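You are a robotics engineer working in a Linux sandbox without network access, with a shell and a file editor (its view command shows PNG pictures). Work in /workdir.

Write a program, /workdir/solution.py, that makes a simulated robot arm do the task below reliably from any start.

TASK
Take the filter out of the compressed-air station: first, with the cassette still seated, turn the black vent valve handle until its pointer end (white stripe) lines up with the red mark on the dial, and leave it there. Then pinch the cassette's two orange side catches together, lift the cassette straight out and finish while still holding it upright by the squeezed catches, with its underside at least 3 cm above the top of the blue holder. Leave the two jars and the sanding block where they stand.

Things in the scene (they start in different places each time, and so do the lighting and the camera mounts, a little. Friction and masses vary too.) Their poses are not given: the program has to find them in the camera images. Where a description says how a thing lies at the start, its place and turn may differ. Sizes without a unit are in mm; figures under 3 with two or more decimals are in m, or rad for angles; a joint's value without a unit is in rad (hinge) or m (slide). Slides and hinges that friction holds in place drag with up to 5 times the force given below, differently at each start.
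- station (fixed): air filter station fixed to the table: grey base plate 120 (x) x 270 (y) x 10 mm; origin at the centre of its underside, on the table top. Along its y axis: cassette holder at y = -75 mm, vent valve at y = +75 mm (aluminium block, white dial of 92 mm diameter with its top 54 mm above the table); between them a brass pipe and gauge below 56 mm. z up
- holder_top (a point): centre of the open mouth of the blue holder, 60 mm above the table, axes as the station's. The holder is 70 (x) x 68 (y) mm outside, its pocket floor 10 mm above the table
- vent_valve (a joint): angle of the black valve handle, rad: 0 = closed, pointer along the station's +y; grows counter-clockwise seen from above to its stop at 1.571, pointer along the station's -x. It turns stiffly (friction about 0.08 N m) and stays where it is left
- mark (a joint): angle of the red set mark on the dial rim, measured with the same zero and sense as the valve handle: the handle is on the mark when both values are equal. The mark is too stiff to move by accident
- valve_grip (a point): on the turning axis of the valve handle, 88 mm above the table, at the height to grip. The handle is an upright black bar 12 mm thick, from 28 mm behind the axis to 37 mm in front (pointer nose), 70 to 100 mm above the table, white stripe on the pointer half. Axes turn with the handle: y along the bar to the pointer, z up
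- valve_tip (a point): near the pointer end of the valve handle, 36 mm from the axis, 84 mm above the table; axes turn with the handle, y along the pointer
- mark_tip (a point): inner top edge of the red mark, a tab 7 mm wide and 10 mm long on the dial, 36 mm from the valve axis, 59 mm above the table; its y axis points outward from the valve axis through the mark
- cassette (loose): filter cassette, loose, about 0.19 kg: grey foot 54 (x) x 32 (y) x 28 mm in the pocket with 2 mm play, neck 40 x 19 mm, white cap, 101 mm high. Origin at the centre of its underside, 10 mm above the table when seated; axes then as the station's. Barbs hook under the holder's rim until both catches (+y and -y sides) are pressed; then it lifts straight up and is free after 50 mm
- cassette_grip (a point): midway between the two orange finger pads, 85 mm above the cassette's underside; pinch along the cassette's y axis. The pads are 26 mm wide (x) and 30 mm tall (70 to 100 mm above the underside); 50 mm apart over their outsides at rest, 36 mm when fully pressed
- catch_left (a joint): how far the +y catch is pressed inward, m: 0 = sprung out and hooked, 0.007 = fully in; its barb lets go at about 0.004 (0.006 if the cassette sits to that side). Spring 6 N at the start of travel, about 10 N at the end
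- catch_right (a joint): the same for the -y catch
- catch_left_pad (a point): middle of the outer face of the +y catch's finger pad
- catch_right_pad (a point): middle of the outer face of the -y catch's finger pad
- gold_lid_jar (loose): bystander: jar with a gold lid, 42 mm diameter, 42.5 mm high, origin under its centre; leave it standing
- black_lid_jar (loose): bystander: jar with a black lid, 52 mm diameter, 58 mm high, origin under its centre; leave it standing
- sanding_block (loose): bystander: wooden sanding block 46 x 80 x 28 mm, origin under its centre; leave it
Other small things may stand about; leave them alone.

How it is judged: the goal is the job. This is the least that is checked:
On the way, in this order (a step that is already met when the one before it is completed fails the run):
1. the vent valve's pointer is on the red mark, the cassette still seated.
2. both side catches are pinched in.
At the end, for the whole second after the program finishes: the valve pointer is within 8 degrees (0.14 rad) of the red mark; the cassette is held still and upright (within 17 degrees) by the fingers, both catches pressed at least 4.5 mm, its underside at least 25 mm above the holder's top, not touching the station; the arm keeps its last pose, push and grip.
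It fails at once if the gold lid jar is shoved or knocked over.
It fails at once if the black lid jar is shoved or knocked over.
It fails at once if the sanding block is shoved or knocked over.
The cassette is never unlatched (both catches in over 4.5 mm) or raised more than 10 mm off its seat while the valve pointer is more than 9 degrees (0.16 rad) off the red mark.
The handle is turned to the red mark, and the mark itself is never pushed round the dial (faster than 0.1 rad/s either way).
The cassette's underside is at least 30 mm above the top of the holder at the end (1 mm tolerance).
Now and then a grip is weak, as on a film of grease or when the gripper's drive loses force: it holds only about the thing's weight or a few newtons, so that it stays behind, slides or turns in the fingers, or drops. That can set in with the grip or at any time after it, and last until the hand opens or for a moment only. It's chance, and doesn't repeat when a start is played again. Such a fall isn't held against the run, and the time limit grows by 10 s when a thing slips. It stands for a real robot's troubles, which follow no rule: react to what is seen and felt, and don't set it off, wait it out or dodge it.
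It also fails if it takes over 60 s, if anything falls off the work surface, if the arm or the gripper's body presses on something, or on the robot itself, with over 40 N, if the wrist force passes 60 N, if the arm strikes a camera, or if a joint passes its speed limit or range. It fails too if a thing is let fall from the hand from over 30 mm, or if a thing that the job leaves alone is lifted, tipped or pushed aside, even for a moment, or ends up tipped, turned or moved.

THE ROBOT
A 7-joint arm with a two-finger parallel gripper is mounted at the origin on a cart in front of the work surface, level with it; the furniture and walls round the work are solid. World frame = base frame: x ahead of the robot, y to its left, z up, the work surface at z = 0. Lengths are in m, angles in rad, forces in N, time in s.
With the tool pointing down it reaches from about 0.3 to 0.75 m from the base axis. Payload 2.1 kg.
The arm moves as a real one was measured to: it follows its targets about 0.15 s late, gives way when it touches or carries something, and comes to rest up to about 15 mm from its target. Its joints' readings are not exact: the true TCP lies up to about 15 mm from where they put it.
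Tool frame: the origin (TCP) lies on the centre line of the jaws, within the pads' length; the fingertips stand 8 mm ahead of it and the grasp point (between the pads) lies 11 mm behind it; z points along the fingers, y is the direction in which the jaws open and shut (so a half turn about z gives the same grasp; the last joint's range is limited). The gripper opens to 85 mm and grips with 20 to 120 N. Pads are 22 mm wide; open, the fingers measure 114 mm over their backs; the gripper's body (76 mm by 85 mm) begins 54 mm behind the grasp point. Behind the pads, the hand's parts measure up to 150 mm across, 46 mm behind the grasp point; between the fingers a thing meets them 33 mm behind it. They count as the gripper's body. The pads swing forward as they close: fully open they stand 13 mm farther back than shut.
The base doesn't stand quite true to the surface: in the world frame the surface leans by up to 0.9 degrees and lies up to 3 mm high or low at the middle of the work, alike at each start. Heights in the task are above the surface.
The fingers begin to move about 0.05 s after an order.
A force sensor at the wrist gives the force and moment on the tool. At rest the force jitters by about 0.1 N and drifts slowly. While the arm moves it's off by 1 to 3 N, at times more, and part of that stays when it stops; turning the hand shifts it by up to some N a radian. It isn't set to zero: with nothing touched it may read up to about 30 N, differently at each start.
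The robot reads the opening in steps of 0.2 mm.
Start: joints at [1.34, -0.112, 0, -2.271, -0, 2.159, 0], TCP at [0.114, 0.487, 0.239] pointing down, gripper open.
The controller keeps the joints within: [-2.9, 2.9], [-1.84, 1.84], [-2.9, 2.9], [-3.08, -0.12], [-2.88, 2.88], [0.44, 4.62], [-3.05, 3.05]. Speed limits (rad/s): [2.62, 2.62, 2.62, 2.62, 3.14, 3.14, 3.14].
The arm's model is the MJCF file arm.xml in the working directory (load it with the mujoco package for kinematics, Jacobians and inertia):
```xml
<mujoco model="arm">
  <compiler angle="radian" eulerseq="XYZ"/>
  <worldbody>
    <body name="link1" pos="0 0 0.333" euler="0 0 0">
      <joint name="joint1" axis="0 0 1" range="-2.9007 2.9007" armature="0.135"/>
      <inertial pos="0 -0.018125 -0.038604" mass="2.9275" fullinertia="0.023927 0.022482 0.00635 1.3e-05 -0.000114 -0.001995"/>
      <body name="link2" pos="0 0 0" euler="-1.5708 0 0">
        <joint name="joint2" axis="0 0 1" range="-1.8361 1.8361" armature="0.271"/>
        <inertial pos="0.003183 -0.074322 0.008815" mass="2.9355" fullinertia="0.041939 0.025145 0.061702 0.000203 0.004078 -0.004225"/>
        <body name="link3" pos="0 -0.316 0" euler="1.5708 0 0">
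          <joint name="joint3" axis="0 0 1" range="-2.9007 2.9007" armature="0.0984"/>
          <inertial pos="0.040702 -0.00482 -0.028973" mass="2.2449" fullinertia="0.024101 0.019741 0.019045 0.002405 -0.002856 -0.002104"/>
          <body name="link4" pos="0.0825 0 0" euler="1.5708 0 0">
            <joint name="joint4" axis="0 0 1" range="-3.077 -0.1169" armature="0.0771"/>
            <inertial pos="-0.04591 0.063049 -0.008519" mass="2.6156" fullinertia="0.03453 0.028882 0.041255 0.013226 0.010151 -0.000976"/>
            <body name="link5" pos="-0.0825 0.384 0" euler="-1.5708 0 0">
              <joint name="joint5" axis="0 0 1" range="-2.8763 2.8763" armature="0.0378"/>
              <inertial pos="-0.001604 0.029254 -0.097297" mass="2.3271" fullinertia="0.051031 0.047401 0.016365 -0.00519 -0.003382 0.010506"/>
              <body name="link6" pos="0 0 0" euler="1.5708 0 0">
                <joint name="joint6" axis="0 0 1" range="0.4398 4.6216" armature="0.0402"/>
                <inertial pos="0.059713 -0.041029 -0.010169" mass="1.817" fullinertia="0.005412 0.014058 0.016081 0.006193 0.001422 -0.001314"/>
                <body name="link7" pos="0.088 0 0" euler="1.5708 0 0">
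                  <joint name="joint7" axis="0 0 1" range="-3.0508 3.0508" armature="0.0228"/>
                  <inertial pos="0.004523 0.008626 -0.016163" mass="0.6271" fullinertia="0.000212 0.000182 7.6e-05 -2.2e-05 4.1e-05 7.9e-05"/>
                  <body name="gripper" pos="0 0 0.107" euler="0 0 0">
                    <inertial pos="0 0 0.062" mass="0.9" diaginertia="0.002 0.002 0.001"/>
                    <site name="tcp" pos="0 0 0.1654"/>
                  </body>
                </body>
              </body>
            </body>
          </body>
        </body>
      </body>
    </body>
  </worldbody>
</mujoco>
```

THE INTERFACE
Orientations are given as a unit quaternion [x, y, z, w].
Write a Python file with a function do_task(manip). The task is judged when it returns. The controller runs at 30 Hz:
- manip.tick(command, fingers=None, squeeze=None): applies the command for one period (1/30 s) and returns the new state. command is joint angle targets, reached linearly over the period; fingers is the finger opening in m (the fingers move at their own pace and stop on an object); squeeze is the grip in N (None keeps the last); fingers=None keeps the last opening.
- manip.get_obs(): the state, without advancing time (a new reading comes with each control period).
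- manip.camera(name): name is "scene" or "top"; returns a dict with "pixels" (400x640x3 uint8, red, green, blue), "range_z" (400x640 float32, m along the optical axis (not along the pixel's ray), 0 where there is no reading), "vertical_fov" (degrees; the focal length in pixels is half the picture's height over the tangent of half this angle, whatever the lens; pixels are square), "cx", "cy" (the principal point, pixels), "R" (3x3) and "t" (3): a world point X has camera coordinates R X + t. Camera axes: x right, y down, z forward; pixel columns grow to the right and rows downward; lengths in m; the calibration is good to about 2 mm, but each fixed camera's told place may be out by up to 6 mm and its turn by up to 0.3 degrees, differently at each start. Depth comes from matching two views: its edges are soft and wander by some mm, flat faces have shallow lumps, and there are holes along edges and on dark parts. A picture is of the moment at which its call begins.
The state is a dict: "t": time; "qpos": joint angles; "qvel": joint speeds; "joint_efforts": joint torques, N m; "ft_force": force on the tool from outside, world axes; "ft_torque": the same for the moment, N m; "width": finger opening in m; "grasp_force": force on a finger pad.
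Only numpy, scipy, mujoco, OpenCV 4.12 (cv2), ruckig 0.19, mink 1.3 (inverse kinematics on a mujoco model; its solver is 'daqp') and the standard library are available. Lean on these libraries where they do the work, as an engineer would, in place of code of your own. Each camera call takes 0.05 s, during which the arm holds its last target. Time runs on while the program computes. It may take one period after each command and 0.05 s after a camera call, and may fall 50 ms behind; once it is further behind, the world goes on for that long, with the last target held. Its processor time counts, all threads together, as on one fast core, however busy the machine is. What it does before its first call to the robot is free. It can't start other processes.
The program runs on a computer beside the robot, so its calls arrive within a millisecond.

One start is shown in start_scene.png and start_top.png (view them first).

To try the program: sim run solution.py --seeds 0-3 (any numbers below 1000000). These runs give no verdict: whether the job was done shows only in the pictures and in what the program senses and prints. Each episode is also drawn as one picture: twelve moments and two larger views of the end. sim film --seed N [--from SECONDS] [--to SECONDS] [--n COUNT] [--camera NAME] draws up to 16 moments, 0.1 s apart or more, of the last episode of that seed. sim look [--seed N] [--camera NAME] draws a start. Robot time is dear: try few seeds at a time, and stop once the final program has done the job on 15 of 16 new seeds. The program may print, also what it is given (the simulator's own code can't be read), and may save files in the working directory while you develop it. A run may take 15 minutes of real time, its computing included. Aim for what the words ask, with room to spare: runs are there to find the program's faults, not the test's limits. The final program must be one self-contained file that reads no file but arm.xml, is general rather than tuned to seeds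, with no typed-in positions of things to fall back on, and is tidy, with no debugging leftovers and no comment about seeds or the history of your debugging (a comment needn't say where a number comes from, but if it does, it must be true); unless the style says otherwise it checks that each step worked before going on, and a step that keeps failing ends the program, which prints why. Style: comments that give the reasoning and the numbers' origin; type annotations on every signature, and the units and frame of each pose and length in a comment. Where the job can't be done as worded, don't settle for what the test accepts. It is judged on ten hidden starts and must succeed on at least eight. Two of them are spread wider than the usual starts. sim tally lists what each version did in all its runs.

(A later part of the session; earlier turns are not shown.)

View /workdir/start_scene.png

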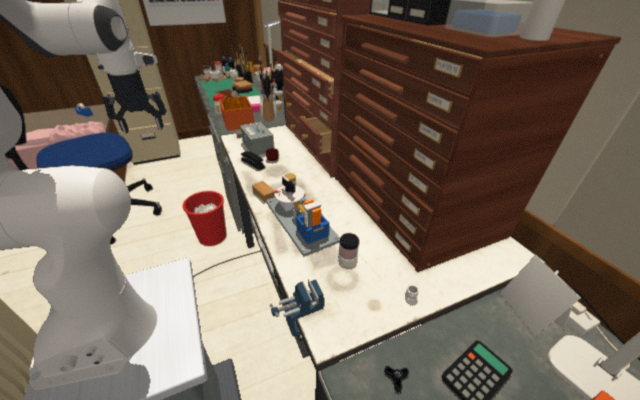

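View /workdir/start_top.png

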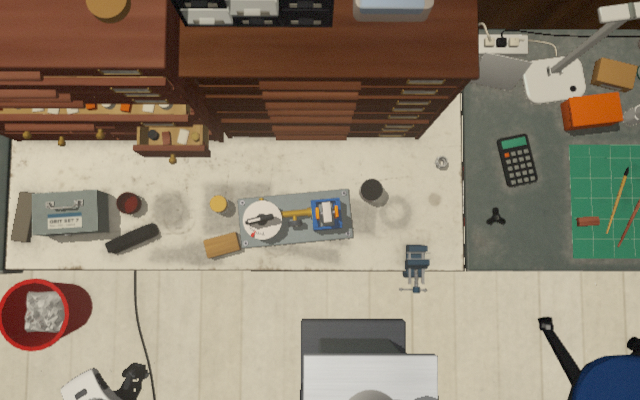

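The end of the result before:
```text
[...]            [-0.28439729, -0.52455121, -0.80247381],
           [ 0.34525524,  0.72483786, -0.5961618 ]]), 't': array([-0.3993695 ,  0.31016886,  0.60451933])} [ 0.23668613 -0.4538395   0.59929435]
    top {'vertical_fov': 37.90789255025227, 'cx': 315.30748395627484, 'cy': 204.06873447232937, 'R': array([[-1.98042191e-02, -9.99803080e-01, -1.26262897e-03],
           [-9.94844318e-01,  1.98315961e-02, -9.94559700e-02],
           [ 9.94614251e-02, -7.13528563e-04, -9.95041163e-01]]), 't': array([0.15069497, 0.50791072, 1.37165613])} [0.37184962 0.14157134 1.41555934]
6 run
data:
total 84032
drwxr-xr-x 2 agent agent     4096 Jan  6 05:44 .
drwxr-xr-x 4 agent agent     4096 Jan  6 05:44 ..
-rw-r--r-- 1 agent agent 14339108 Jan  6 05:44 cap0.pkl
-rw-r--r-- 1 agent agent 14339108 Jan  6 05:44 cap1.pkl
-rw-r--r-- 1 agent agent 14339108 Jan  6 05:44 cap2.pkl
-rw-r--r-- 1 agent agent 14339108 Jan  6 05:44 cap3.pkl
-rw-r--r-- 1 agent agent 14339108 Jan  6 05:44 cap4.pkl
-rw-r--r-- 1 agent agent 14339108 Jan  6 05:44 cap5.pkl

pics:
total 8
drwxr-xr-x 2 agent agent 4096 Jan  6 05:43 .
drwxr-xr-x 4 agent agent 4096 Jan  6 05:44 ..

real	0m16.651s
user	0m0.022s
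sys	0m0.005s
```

```bash
cd /workdir; cat > v.py <<'E'
import pickle,numpy as np,cv2
rows=[]
for k in range(6):
    d=pickle.load(open(f'data/cap{k}.pkl','rb'))
    rows.append(np.hstack([d['top'][0]['pixels'],d['scene'][0]['pixels']]))
cv2.imwrite('a.png',np.vstack(rows[:3])[...,::-1]);cv2.imwrite('b.png',np.vstack(rows[3:])[...,::-1])
E
python v.py; python -c "import matplotlib"
```

View /workdir/a.png

View /workdir/b.png

```text
Traceback (most recent call last):
  File "<string>", line 1, in <module>
    import matplotlib
ModuleNotFoundError: No module named 'matplotlib'
```

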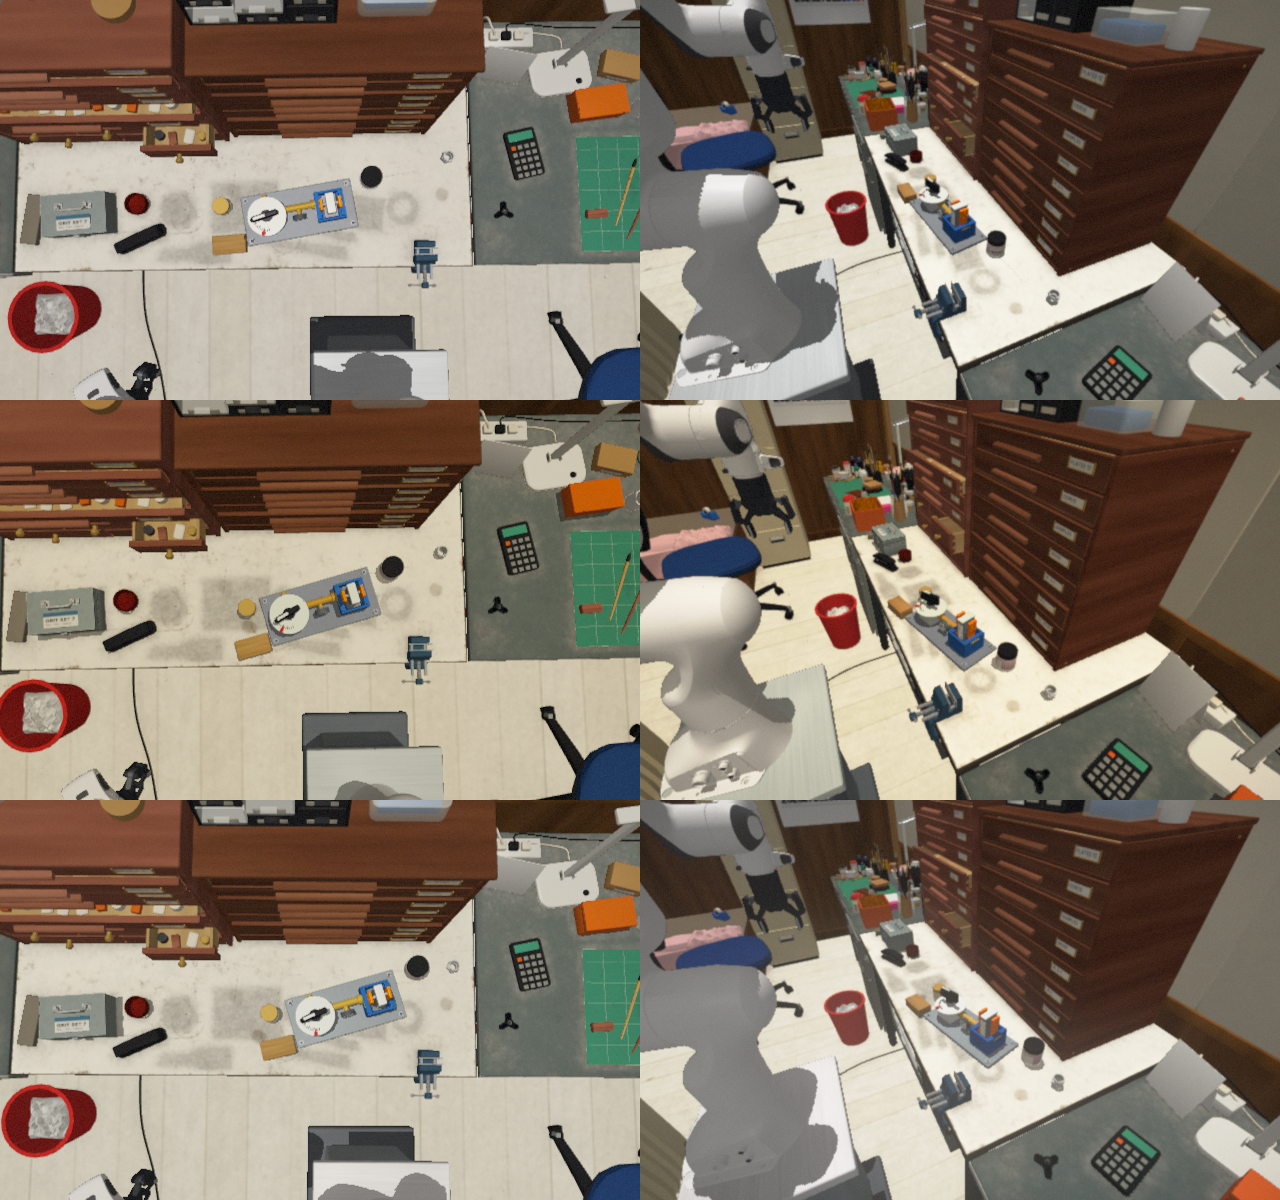

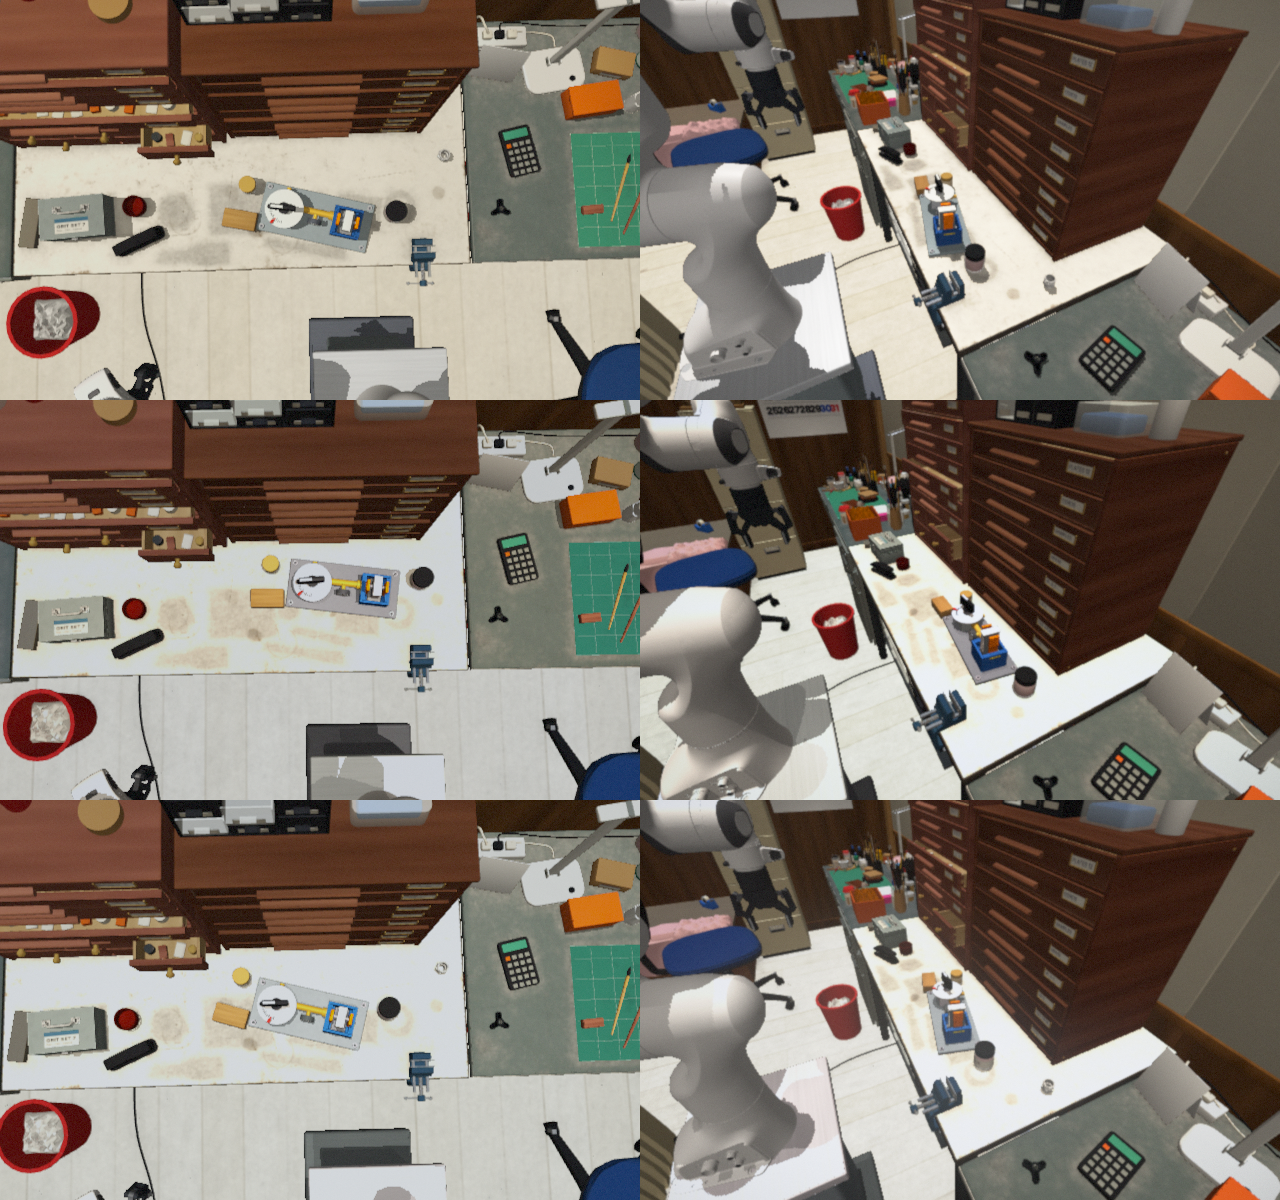

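```bash
cd /workdir; cat > u.py <<'E'
import pickle,numpy as np,cv2
def load(k): return pickle.load(open(f'data/cap{k}.pkl','rb'))
def foc(c): return 200/np.tan(np.radians(c['vertical_fov'])/2)
def cloud(c,z=None):
    z=c['range_z'] if z is None else z
    v,u=np.mgrid[:400,:640];f=foc(c)
    P=np.stack([(u-c['cx'])/f*z,(v-c['cy'])/f*z,z],-1)
    return (P-c['t'])@c['R']
def proj(c,X):
    p=np.asarray(X)@c['R'].T+c['t'];f=foc(c)
    return np.stack([p[...,0]/p[...,2]*f+c['cx'],p[...,1]/p[...,2]*f+c['cy']],-1)
E
cat > v.py <<'E'
from u import *
rows=[];rows2=[]
for k in range(6):
    d=load(k);c=d['top'][0]
    im=np.mean([x['pixels'] for x in d['top']],0).astype(np.uint8)
    print('noise',np.std([x['pixels'].astype(float) for x in d['top']],0).mean(), np.median(np.std([x['range_z'] for x in d['top']],0)))
    P=cloud(c);h=P[...,2]
    b=(im[...,2].astype(int)-im[...,0]>70); b[:140]=0;b[260:]=0
    v,u=np.nonzero(b);v=int(np.median(v));u=int(np.median(u))
    sl=np.s_[v-35:v+45,u-105:u+35]
    H=cv2.applyColorMap(np.clip((h+.01)/.13*255,0,255).astype(np.uint8),cv2.COLORMAP_JET);H[c['range_z']==0]=0
    print(P[v,u])
    r=[cv2.resize(x[sl],None,fx=5,fy=5,interpolation=cv2.INTER_NEAREST) for x in(im[...,::-1],H)]
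    rows.append(np.hstack(r))
    c=d['scene'][0];p=proj(c,P[v,u]).astype(int);u,v=p
    im=np.mean([x['pixels'] for x in d['scene']],0).astype(np.uint8);h=cloud(c)[...,2]
    H=cv2.applyColorMap(np.clip((h+.01)/.13*255,0,255).astype(np.uint8),cv2.COLORMAP_JET);H[c['range_z']==0]=0
    sl=np.s_[v-45:v+45,u-70:u+50]
    rows2.append(np.hstack([cv2.resize(x[sl],None,fx=5,fy=5,interpolation=cv2.INTER_NEAREST) for x in(im[...,::-1],H)]))
cv2.imwrite('a.png',np.vstack(rows[::2]));cv2.imwrite('b.png',np.vstack(rows2[::2]))
d=load(0)
c=d['top'][0];P=cloud(c)
for u in (200,260,320,380): 
  print(u,[tuple(np.round(P[v,u],3).tolist()) for v in range(20,150,12)])
c=d['scene'][0];P=cloud(c)
m=(c['range_z']>0)&(abs(P[...,1]-.08)<.2)&(P[...,0]>.55)
for z in np.arange(.02,.7,.05):
    mm=m&(abs(P[...,2]-z)<.025)
    if mm.sum(): print(round(z,2),np.percentile(P[mm][:,0],[1,10,50]))
E
python v.py
```

View /workdir/a.png

View /workdir/b.png

```text
noise 1.3315945876369228 0.0030652243
[0.48526896 0.11228126 0.10619743]
noise 1.3873667982807194 0.0030468507
[0.49410401 0.0590664  0.09201745]
noise 1.301192570581852 0.0029451973
[0.52247512 0.02643884 0.08833901]
noise 1.3525894606665754 0.0030566687
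[0.44574127 0.08633189 0.07692202]
noise 1.3882294945116516 0.0030715815
[0.52545564 0.00985124 0.08553252]
noise 1.327120371195131 0.0029397546
[0.47639537 0.08338284 0.09922646]
200 [(0.753, 0.317, 0.53), (0.741, 0.32, 0.511), (0.722, 0.321, 0.51), (0.702, 0.32, 0.51), (0.682, 0.32, 0.511), (0.677, 0.33, 0.465), (0.68, 0.347, 0.379), (0.663, 0.352, 0.357), (0.661, 0.369, 0.271), (0.672, 0.404, 0.103), (0.642, 0.401, 0.114)]
260 [(0.746, 0.222, 0.543), (0.74, 0.225, 0.511), (0.721, 0.225, 0.508), (0.701, 0.225, 0.51), (0.68, 0.225, 0.513), (0.677, 0.23, 0.46), (0.675, 0.238, 0.39), (0.675, 0.246, 0.307), (0.675, 0.257, 0.201), (0.668, 0.265, 0.116), (0.662, 0.277, 0.0)]
320 [(0.752, 0.13, 0.526), (0.739, 0.13, 0.508), (0.718, 0.13, 0.511), (0.699, 0.13, 0.51), (0.68, 0.13, 0.511), (0.675, 0.13, 0.462), (0.671, 0.13, 0.402), (0.665, 0.13, 0.337), (0.668, 0.13, 0.224), (0.658, 0.13, 0.155), (0.66, 0.13, 0.001)]
380 [(0.757, 0.034, 0.508), (0.738, 0.034, 0.508), (0.718, 0.035, 0.508), (0.698, 0.035, 0.509), (0.679, 0.035, 0.509), (0.677, 0.029, 0.449), (0.677, 0.021, 0.373), (0.674, 0.014, 0.297), (0.673, 0.003, 0.195), (0.674, -0.01, 0.067), (0.658, -0.017, 0.002)]
0.02 [0.55167971 0.56640124 0.63685893]
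0.07 [0.55269626 0.6607495  0.67171567]
0.12 [0.66240995 0.66645941 0.67162446]
0.17 [0.65689832 0.66412889 0.66786297]
0.22 [0.66275595 0.66885816 0.67394364]
0.27 [0.66217376 0.66927661 0.67469483]
0.32 [0.66055681 0.66652143 0.67298088]
0.37 [0.66302249 0.67044754 0.67399315]
0.42 [0.66622314 0.67312328 0.67587953]
0.47 [0.66365413 0.67297206 0.67676713]
0.52 [0.66844922 0.68275144 0.76923021]
0.57 [0.7503691  0.75454546 0.85798196]
```

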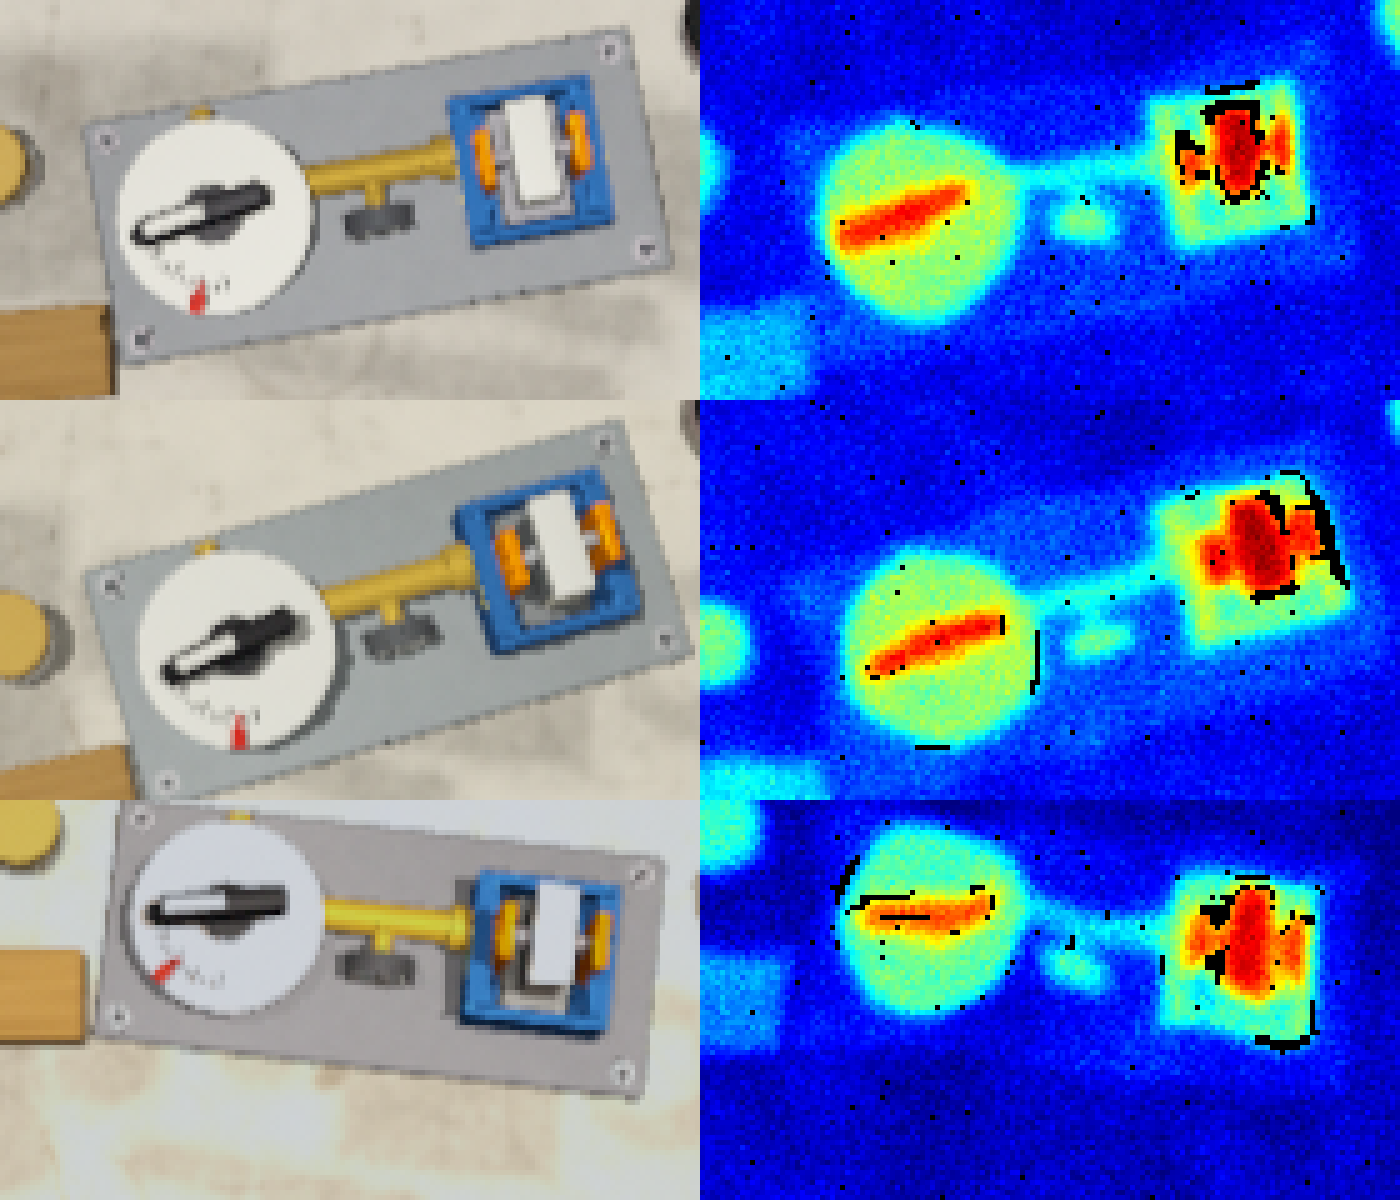

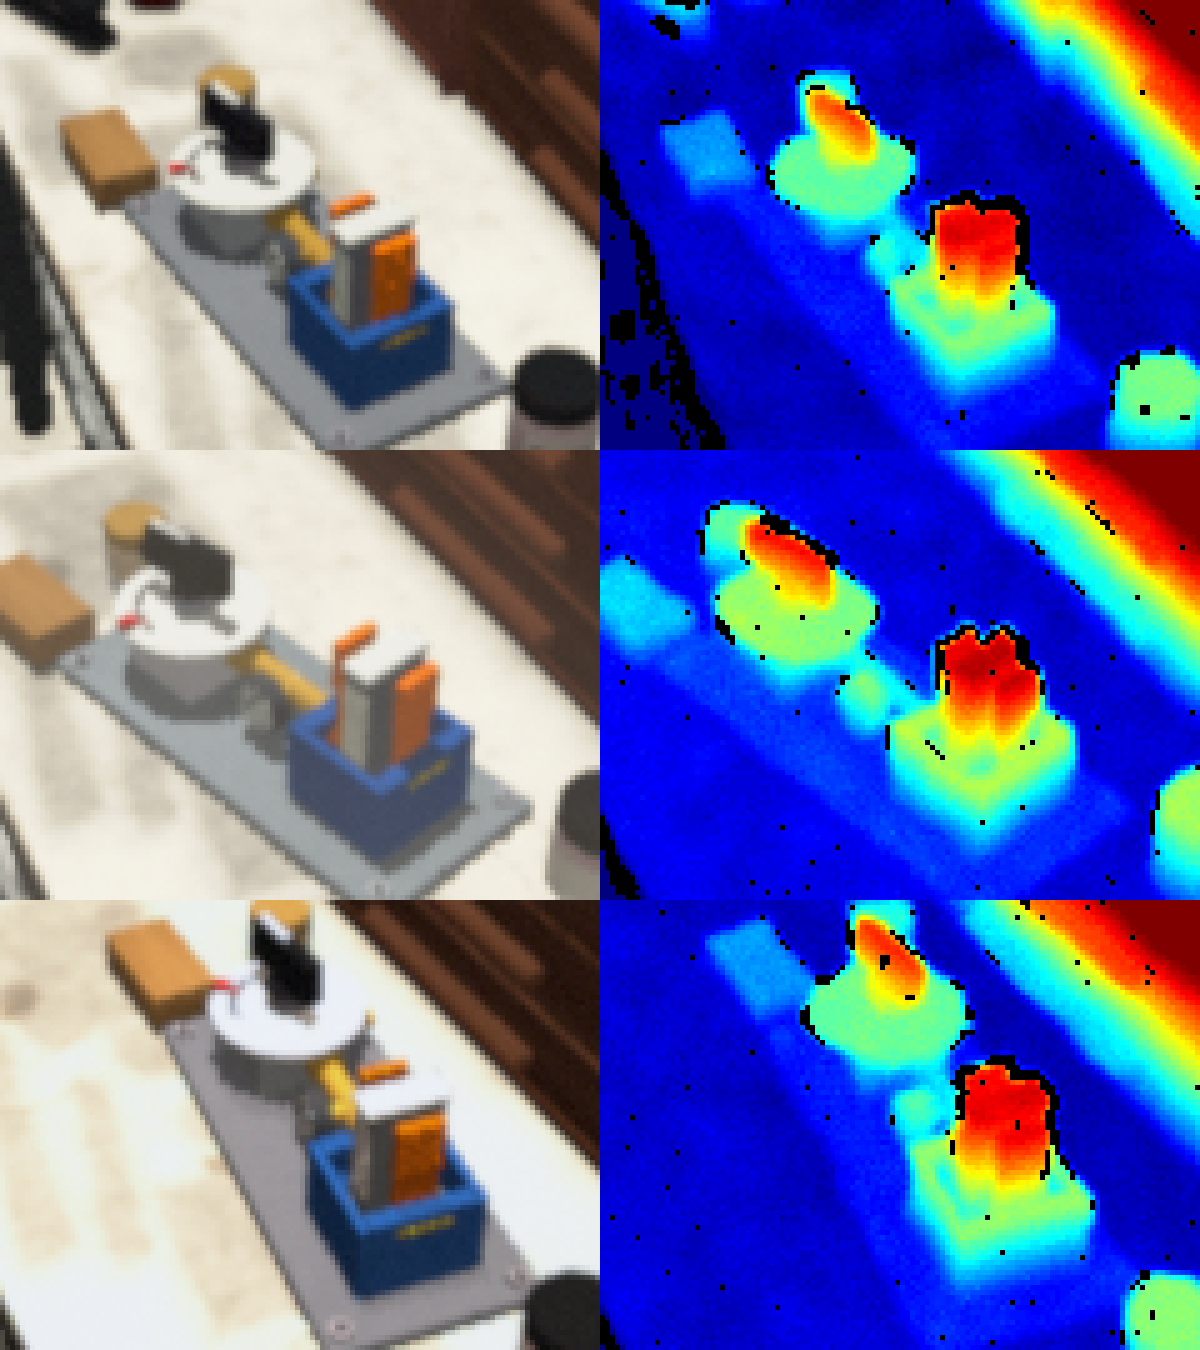

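```bash
cd /workdir; cat > v.py <<'E'
from u import *
def ortho(c,im,cen,z,half,res):
    g=np.arange(-half,half,res)
    X,Y=np.meshgrid(cen[0]-g,cen[1]-g,indexing='ij')
    uv=proj(c,np.stack([X,Y,np.full_like(X,z)],-1)).astype(np.float32)
    return cv2.remap(im,uv[...,0],uv[...,1],cv2.INTER_CUBIC)
T=[];C=[]
for k in range(6):
    d=load(k);c=d['top'][0]
    im=np.mean([x['pixels'] for x in d['top']],0).astype(np.uint8)
    P=cloud(c);ws=(P[...,0]>.33)&(P[...,0]<.64)&(P[...,2]>.03)&(P[...,2]<.13)
    f=im.astype(int)
    b=ws&(f[...,2]-f[...,0]>70);hc=np.median(P[b],0)
    w=ws&(f.min(-1)>170)&(abs(np.linalg.norm(P[...,:2]-hc[:2],axis=-1)-.15)<.05);dc=np.median(P[w],0)
    print(hc,dc, np.median(f[b],0),np.median(f[w],0))
    T.append(ortho(c,im,dc,.054,.06,.0003));C.append(ortho(c,im,hc,.11,.06,.0003))
cv2.imwrite('a.png',np.vstack([np.hstack(T[:3]),np.hstack(T[3:]),np.hstack(C[:3]),np.hstack(C[3:])])[...,::-1])
E
python v.py; python -c "
import mink,ruckig;print(dir(mink));print(dir(ruckig))"
```

View /workdir/a.png

```text
[0.48584849 0.11395862 0.0511853 ] [0.47128631 0.25728043 0.05667909] [ 49. 109. 176.] [228. 227. 219.]
[0.50629358 0.05377696 0.04638643] [0.46688312 0.19774233 0.05068552] [ 45.   98.  149.5] [209. 207. 185.]
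[0.52329908 0.02554747 0.05499887] [0.49000298 0.1615563  0.05673366] [ 47. 105. 164.] [222. 221. 211.]
[0.44885206 0.0837568  0.05755196] [0.49616106 0.21931347 0.05948948] [ 40.   88.5 144. ] [222. 222. 211.]
[0.52759599 0.00705683 0.04928176] [0.55305012 0.1443444  0.04958732] [ 53. 114. 174.] [205. 209. 216.]
[0.4776472  0.08180067 0.0445778 ] [0.51790328 0.22178005 0.04909603] [ 55.  130.  188.5] [211. 215. 219.]
['AxisAlignTask', 'CollisionAvoidanceLimit', 'ComTask', 'Configuration', 'ConfigurationLimit', 'Constraint', 'DampingTask', 'DofFreezingTask', 'EqualityConstraintTask', 'FRAME_TO_ENUM', 'FRAME_TO_JAC_FUNC', 'FRAME_TO_POS_ATTR', 'FRAME_TO_XMAT_ATTR', 'FrameTask', 'FreeJointVelocityLimit', 'IntegrationTimestepNotSet', 'InvalidConstraint', 'InvalidDamping', 'InvalidFrame', 'InvalidGain', 'InvalidKeyframe', 'InvalidMocapBody', 'InvalidTarget', 'KineticEnergyRegularizationTask', 'Limit', 'LimitDefinitionError', 'LookAtTask', 'MatrixLieGroup', 'MinkError', 'NoSolutionFound', 'NotWithinConfigurationLimits', 'Objective', 'PostureTask', 'RelativeFrameTask', 'SE3', 'SO3', 'SUPPORTED_FRAMES', 'TargetNotSet', 'Task', 'TaskDefinitionError', 'UnsupportedFrame', 'VelocityLimit', '__builtins__', '__cached__', '__doc__', '__file__', '__loader__', '__name__', '__package__', '__path__', '__spec__', 'build_ik', 'configuration', 'constants', 'custom_configuration_vector', 'exceptions', 'get_body_geom_ids', 'get_body_joint_ids', 'get_freejoint_dims', 'get_subtree_body_ids', 'get_subtree_geom_ids', 'get_subtree_joint_ids', 'lie', 'limits', 'move_mocap_to_frame', 'solve_ik', 'tasks', 'utils']
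['Bound', 'BrakeProfile', 'Continuous', 'ControlInterface', 'Discrete', 'DurationDiscretization', 'Error', 'ErrorExecutionTimeCalculation', 'ErrorInvalidInput', 'ErrorPositionalLimits', 'ErrorSynchronizationCalculation', 'Finished', 'InputParameter', 'No', 'OutputParameter', 'Phase', 'Position', 'Profile', 'Result', 'Ruckig', 'RuckigError', 'Synchronization', 'Time', 'TimeIfNecessary', 'Trajectory', 'Velocity', 'Working', '__doc__', '__file__', '__loader__', '__name__', '__package__', '__spec__', '__version__']
```

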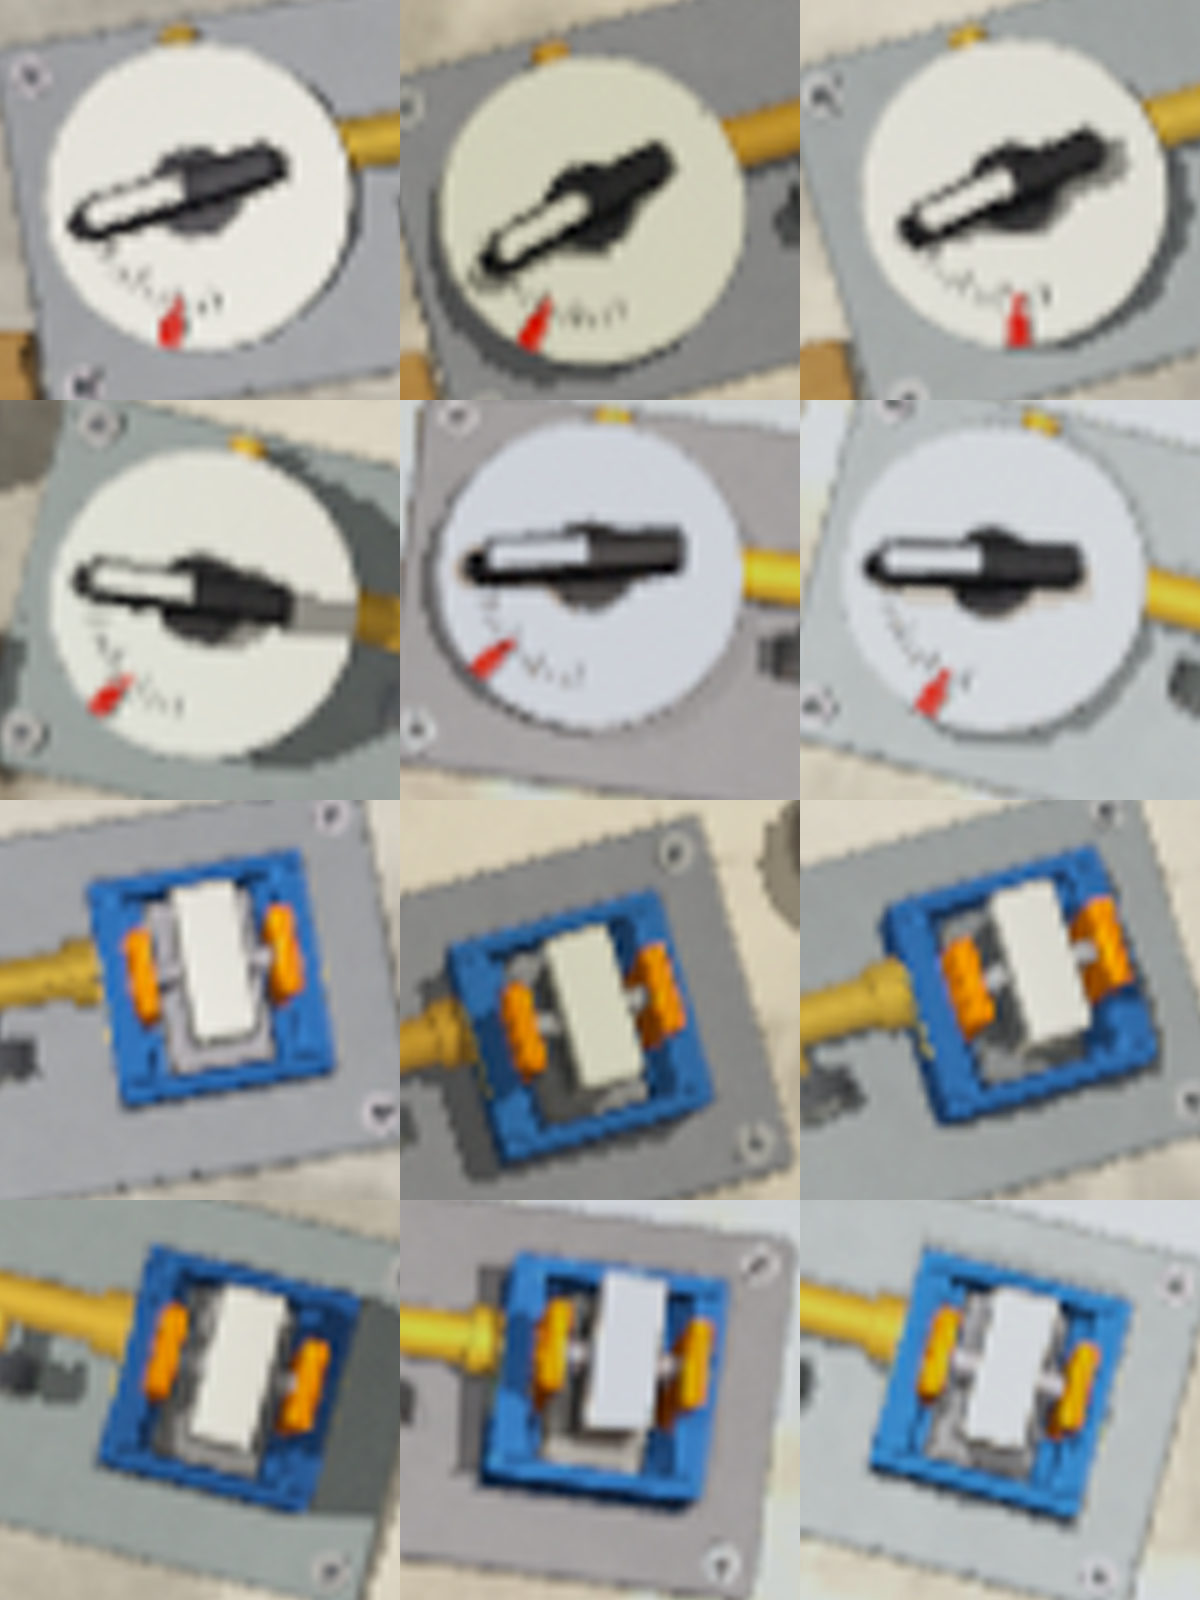

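```bash
cd /workdir; cat > base.py <<'E'
from __future__ import annotations
from dataclasses import dataclass
from typing import Any, Callable
import cv2, mink, mujoco, numpy as np, ruckig
from scipy import ndimage
Array=np.ndarray
DT=1/30
class StepFailed(Exception): pass
def wrap(a): return (a+np.pi)%(2*np.pi)-np.pi
def heading(a): return np.stack([np.cos(a),np.sin(a)],-1)
class View:
    def __init__(self, shots):
        s=shots[0]
        self.rgb=np.mean([x['pixels'] for x in shots],0,dtype=np.float32)
        d=np.array([x['range_z'] for x in shots])
        self.depth=d.sum(0)/np.maximum((d>0).sum(0),1)
        self.R,self.t=np.asarray(s['R']),np.asarray(s['t'])
        self.f=self.depth.shape[0]/2/np.tan(np.radians(s['vertical_fov'])/2)
        self.c=np.array([s['cx'],s['cy']])
    def project(self,X):
        p=X@self.R.T+self.t
        return p[...,:2]/p[...,2:]*self.f+self.c
    def cloud(self):
        v,u=np.nonzero(self.depth>0);z=self.depth[v,u]
        p=np.stack([(u-self.c[0])/self.f*z,(v-self.c[1])/self.f*z,z],-1)
        return (p-self.t)@self.R,self.rgb[v,u]
    def colour(self,xy,z):
        uv=self.project(np.concatenate([xy,np.full(xy.shape[:-1]+(1,),z)],-1))
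        return np.stack([ndimage.map_coordinates(self.rgb[...,k],[uv[...,1],uv[...,0]],order=1,mode='nearest') for k in range(3)],-1)
def grid(centre,half,step):
    g=np.arange(-half,half+step/2,step)
    return centre+np.stack(np.meshgrid(g,g,indexing='ij'),-1)
def is_blue(c): return (c[...,2]>1.7*c[...,0])&(c[...,2]>c[...,0]+35)&(c[...,2]>c[...,1]+12)
def coarse(view):
    P,C=view.cloud();r=np.hypot(P[:,0],P[:,1])
    ws=(r>.3)&(r<.75)&(P[:,2]>.03)&(P[:,2]<.09)&(abs(P[:,1])<.4)
    b=P[ws&is_blue(C)&(C[:,2]-C[:,0]>70)];h=np.median(b,0)[:2]
    w=ws&(C.min(-1)>170)&(abs(np.linalg.norm(P[:,:2]-h,axis=-1)-.15)<.05)
    return h,np.median(P[w],0)[:2]
class Arm:
    def __init__(self,manip):
        self.m=manip;self.model=mujoco.MjModel.from_xml_path('arm.xml');self.data=mujoco.MjData(self.model)
        self.obs=manip.get_obs();self.cfg=mink.Configuration(self.model);self.cfg.update(self.obs['qpos'])
        self.task=mink.FrameTask('tcp','site',1.0,0.3);self.post=mink.PostureTask(self.model,[0,0,.01,0,0,0,0]);self.post.set_target(np.zeros(7))
        self.target=self.pose();self.log=[]
    def fk(self,q):
        self.data.qpos[:]=q;mujoco.mj_kinematics(self.model,self.data)
        return self.data.site_xpos[0].copy(),self.data.site_xmat[0].reshape(3,3).copy()
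    def pose(self):
        p,R=self.fk(self.obs['qpos']);return np.r_[p,np.arctan2(R[1,0],R[0,0])]
    def step(self,pose,**kw):
        self.target=np.array(pose,float)
        rot=mink.SO3.from_z_radians(pose[3])@mink.SO3.from_x_radians(np.pi)
        self.task.set_target(mink.SE3.from_rotation_and_translation(rot,self.target[:3]))
        for _ in range(2): self.cfg.integrate_inplace(mink.solve_ik(self.cfg,[self.task,self.post],DT,'daqp',damping=1e-6),DT)
        self.obs=self.m.tick(self.cfg.q,**kw)
        self.log.append(dict(self.obs,cmd=self.cfg.q,target=self.target.copy(),pose=self.pose(),R=self.fk(self.obs['qpos'])[1]))
    def hold(self,s,**kw):
        for _ in range(round(s/DT)): self.step(self.target,**kw)
    def move(self,goal,v=.3,stop=None,**kw):
        i=ruckig.InputParameter(4);i.current_position=list(self.target);i.target_position=list(goal)
        i.max_velocity=[v]*3+[1.2];i.max_acceleration=[.8]*3+[3];i.max_jerk=[5]*3+[20];i.synchronization=ruckig.Synchronization.Phase
        tr=ruckig.Trajectory(4);ruckig.Ruckig(4).calculate(i,tr)
        for t in np.arange(DT,tr.duration+DT,DT):
            self.step(tr.at_time(min(t,tr.duration))[0],**kw)
            if stop and stop(): return True
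        return False
E
cat base.py > p1.py; cat >> p1.py <<'E'
import pickle,os
def do_task(manip):
    a=Arm(manip);D={}
    def shot(n):
        D[n]=dict(top=[manip.camera('top') for _ in range(2)],scene=[manip.camera('scene') for _ in range(3)],obs=a.obs,pose=a.pose(),target=a.target.copy())
        print(n,a.obs['t'],a.target.round(4),(a.pose()-a.target).round(4),(a.obs['qpos']-a.cfg.q).round(4),a.obs['width'])
    shot('start')
    h,d=coarse(View(D['start']['top']));yaw=np.arctan2(*(d-h)[::-1])-np.pi/2;print(h,d,yaw)
    a.move([*d,.2,yaw],fingers=0.);a.hold(.7);shot('v_closed_hi')
    a.move([*d,.15,yaw]);a.hold(.7);shot('v_closed')
    a.move([*d,.15,yaw-1.4],fingers=.05);a.hold(.7);shot('v_open')
    a.move([*h,.16,yaw],fingers=.085);a.hold(.7);shot('c_open')
    a.move([*h,.16,yaw+1.0],fingers=.0);a.hold(.7);shot('c_closed')
    a.move([.45,d[1]-.27,.2,yaw],fingers=.0);a.hold(.7);shot('aside')
    D['log']=a.log
    pickle.dump(D,open(f'data/p1_{len([f for f in os.listdir("data") if f.startswith("p1")])}.pkl','wb'))
E
sim run p1.py --seeds 0-1
cat > v.py <<'E'
from u import *
D=pickle.load(open('data/p1_0.pkl','rb'));r=[];t=[]
for n in ['v_closed_hi','v_closed','v_open','c_open','c_closed','aside']:
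    c=D[n]['scene'][0];p=D[n]['pose'][:3];u,v=proj(c,p).astype(int)
    im=np.mean([x['pixels'] for x in D[n]['scene']],0).astype(np.uint8)
    z=c['range_z'];z0=(c['R']@p+c['t'])[2]
    H=cv2.applyColorMap(np.clip((z-z0+.1)/.2*255,0,255).astype(np.uint8),cv2.COLORMAP_JET);H[z==0]=0
    sl=np.s_[v-50:v+40,u-40:u+40]
    o=[cv2.resize(x[sl],None,fx=4,fy=4,interpolation=cv2.INTER_NEAREST) for x in(im[...,::-1],H)]
    for x in o: cv2.circle(x,(162,202),3,(255,0,255),-1)
    r.append(np.hstack(o));t.append(D[n]['top'][0]['pixels'][...,::-1])
cv2.imwrite('a.png',np.vstack([np.hstack(r[i:i+2]) for i in(0,2,4)]));cv2.imwrite('b.png',np.vstack([np.hstack(t[i:i+2]) for i in(0,2,4)]))
E
python v.py
```

View /workdir/a.png

View /workdir/b.png

```text
seed 0: ran (16.07 s, 0.05 s of it while the program computed)
  peaks (forces smoothed over 0.04 s; joint_speed as a share of its limit): {'wrist_N': 2.29, 'joint_speed': 0.45}
  printed:
    start 0.0 [0.1143 0.4867 0.2379 1.34  ] [0. 0. 0. 0.] [0. 0. 0. 0. 0. 0. 0.] 0.085374
    [0.52330046 0.02427811] [0.49068291 0.15918794] 0.2372207362209704
    v_closed_hi 2.75 [0.4907 0.1592 0.2    0.2372] [-0.0019 -0.0003 -0.0037  0.0221] [ 0.0143  0.0023 -0.0138 -0.0067  0.      0.0051 -0.0215] 0.0
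    v_closed 4.4 [0.4907 0.1592 0.15   0.2372] [-0.0026 -0.0007 -0.0048  0.022 ] [ 0.0143  0.0123 -0.0138  0.0066  0.     -0.0135 -0.0215] 0.0
    v_open 7.0833 [ 0.4907  0.1592  0.15   -1.1628] [-0.0026 -0.0007 -0.0048  0.0217] [ 0.0143  0.0123 -0.0138  0.0066  0.     -0.0135 -0.0211] 0.050031
    c_open 9.7667 [0.5233 0.0243 0.16   0.2372] [-0.001   0.0006 -0.0029 -0.0173] [ 0.0137 -0.0016 -0.0123 -0.0127  0.      0.0182  0.0188] 0.085068
    c_closed 12.1167 [0.5233 0.0243 0.16   1.2372] [-0.001   0.0006 -0.0029 -0.0172] [ 0.0137 -0.0016 -0.0122 -0.0127  0.      0.0182  0.0187] 0.0
    aside 14.4667 [ 0.45   -0.1108  0.2     0.2372] [ 0.0059 -0.0022 -0.004   0.0211] [ 0.0101  0.019  -0.0123  0.0068  0.      0.021  -0.0232] 0.0
seed 1: ran (16.03 s, 0.08 s of it while the program computed)
  peaks (forces smoothed over 0.04 s; joint_speed as a share of its limit): {'wrist_N': 2.25, 'joint_speed': 0.46}
  printed:
    start 0.0 [0.1143 0.4867 0.2379 1.3401] [0. 0. 0. 0.] [0. 0. 0. 0. 0. 0. 0.] 0.085374
    [0.49537994 0.05423872] [0.46677322 0.19711423] 0.19760832446036747
    v_closed_hi 2.6833 [0.4668 0.1971 0.2    0.1976] [-0.0028 -0.0008 -0.0033  0.0221] [ 0.0145  0.0012 -0.0139 -0.0062  0.      0.0003 -0.0215] 0.0
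    v_closed 4.3333 [0.4668 0.1971 0.15   0.1976] [-0.0026 -0.0009 -0.0048  0.022 ] [ 0.0145  0.0124 -0.0139  0.0065  0.     -0.0133 -0.0214] 0.0
    v_open 7.0167 [ 0.4668  0.1971  0.15   -1.2024] [-0.0026 -0.0009 -0.0047  0.0217] [ 0.0145  0.0124 -0.0139  0.0065  0.     -0.0133 -0.0211] 0.050031
    c_open 9.7 [0.4954 0.0542 0.16   0.1976] [ 0.0029  0.0011 -0.0051 -0.0173] [ 0.0138  0.019  -0.0122  0.0094  0.      0.0064  0.0189] 0.085068
    c_closed 12.05 [0.4954 0.0542 0.16   1.1976] [ 0.0029  0.0011 -0.005  -0.0171] [ 0.0138  0.0189 -0.0122  0.0094  0.      0.0064  0.0187] 0.0
    aside 14.4 [ 0.45   -0.0729  0.2     0.1976] [ 0.0063 -0.0015 -0.0041  0.0213] [ 0.0103  0.0196 -0.0121  0.0068  0.      0.0221 -0.0229] 0.0
seed 0 drawn, picture: /workdir/pics/film_8_0.png
seed 1 drawn, picture: /workdir/pics/film_8_1.png
2 run
```

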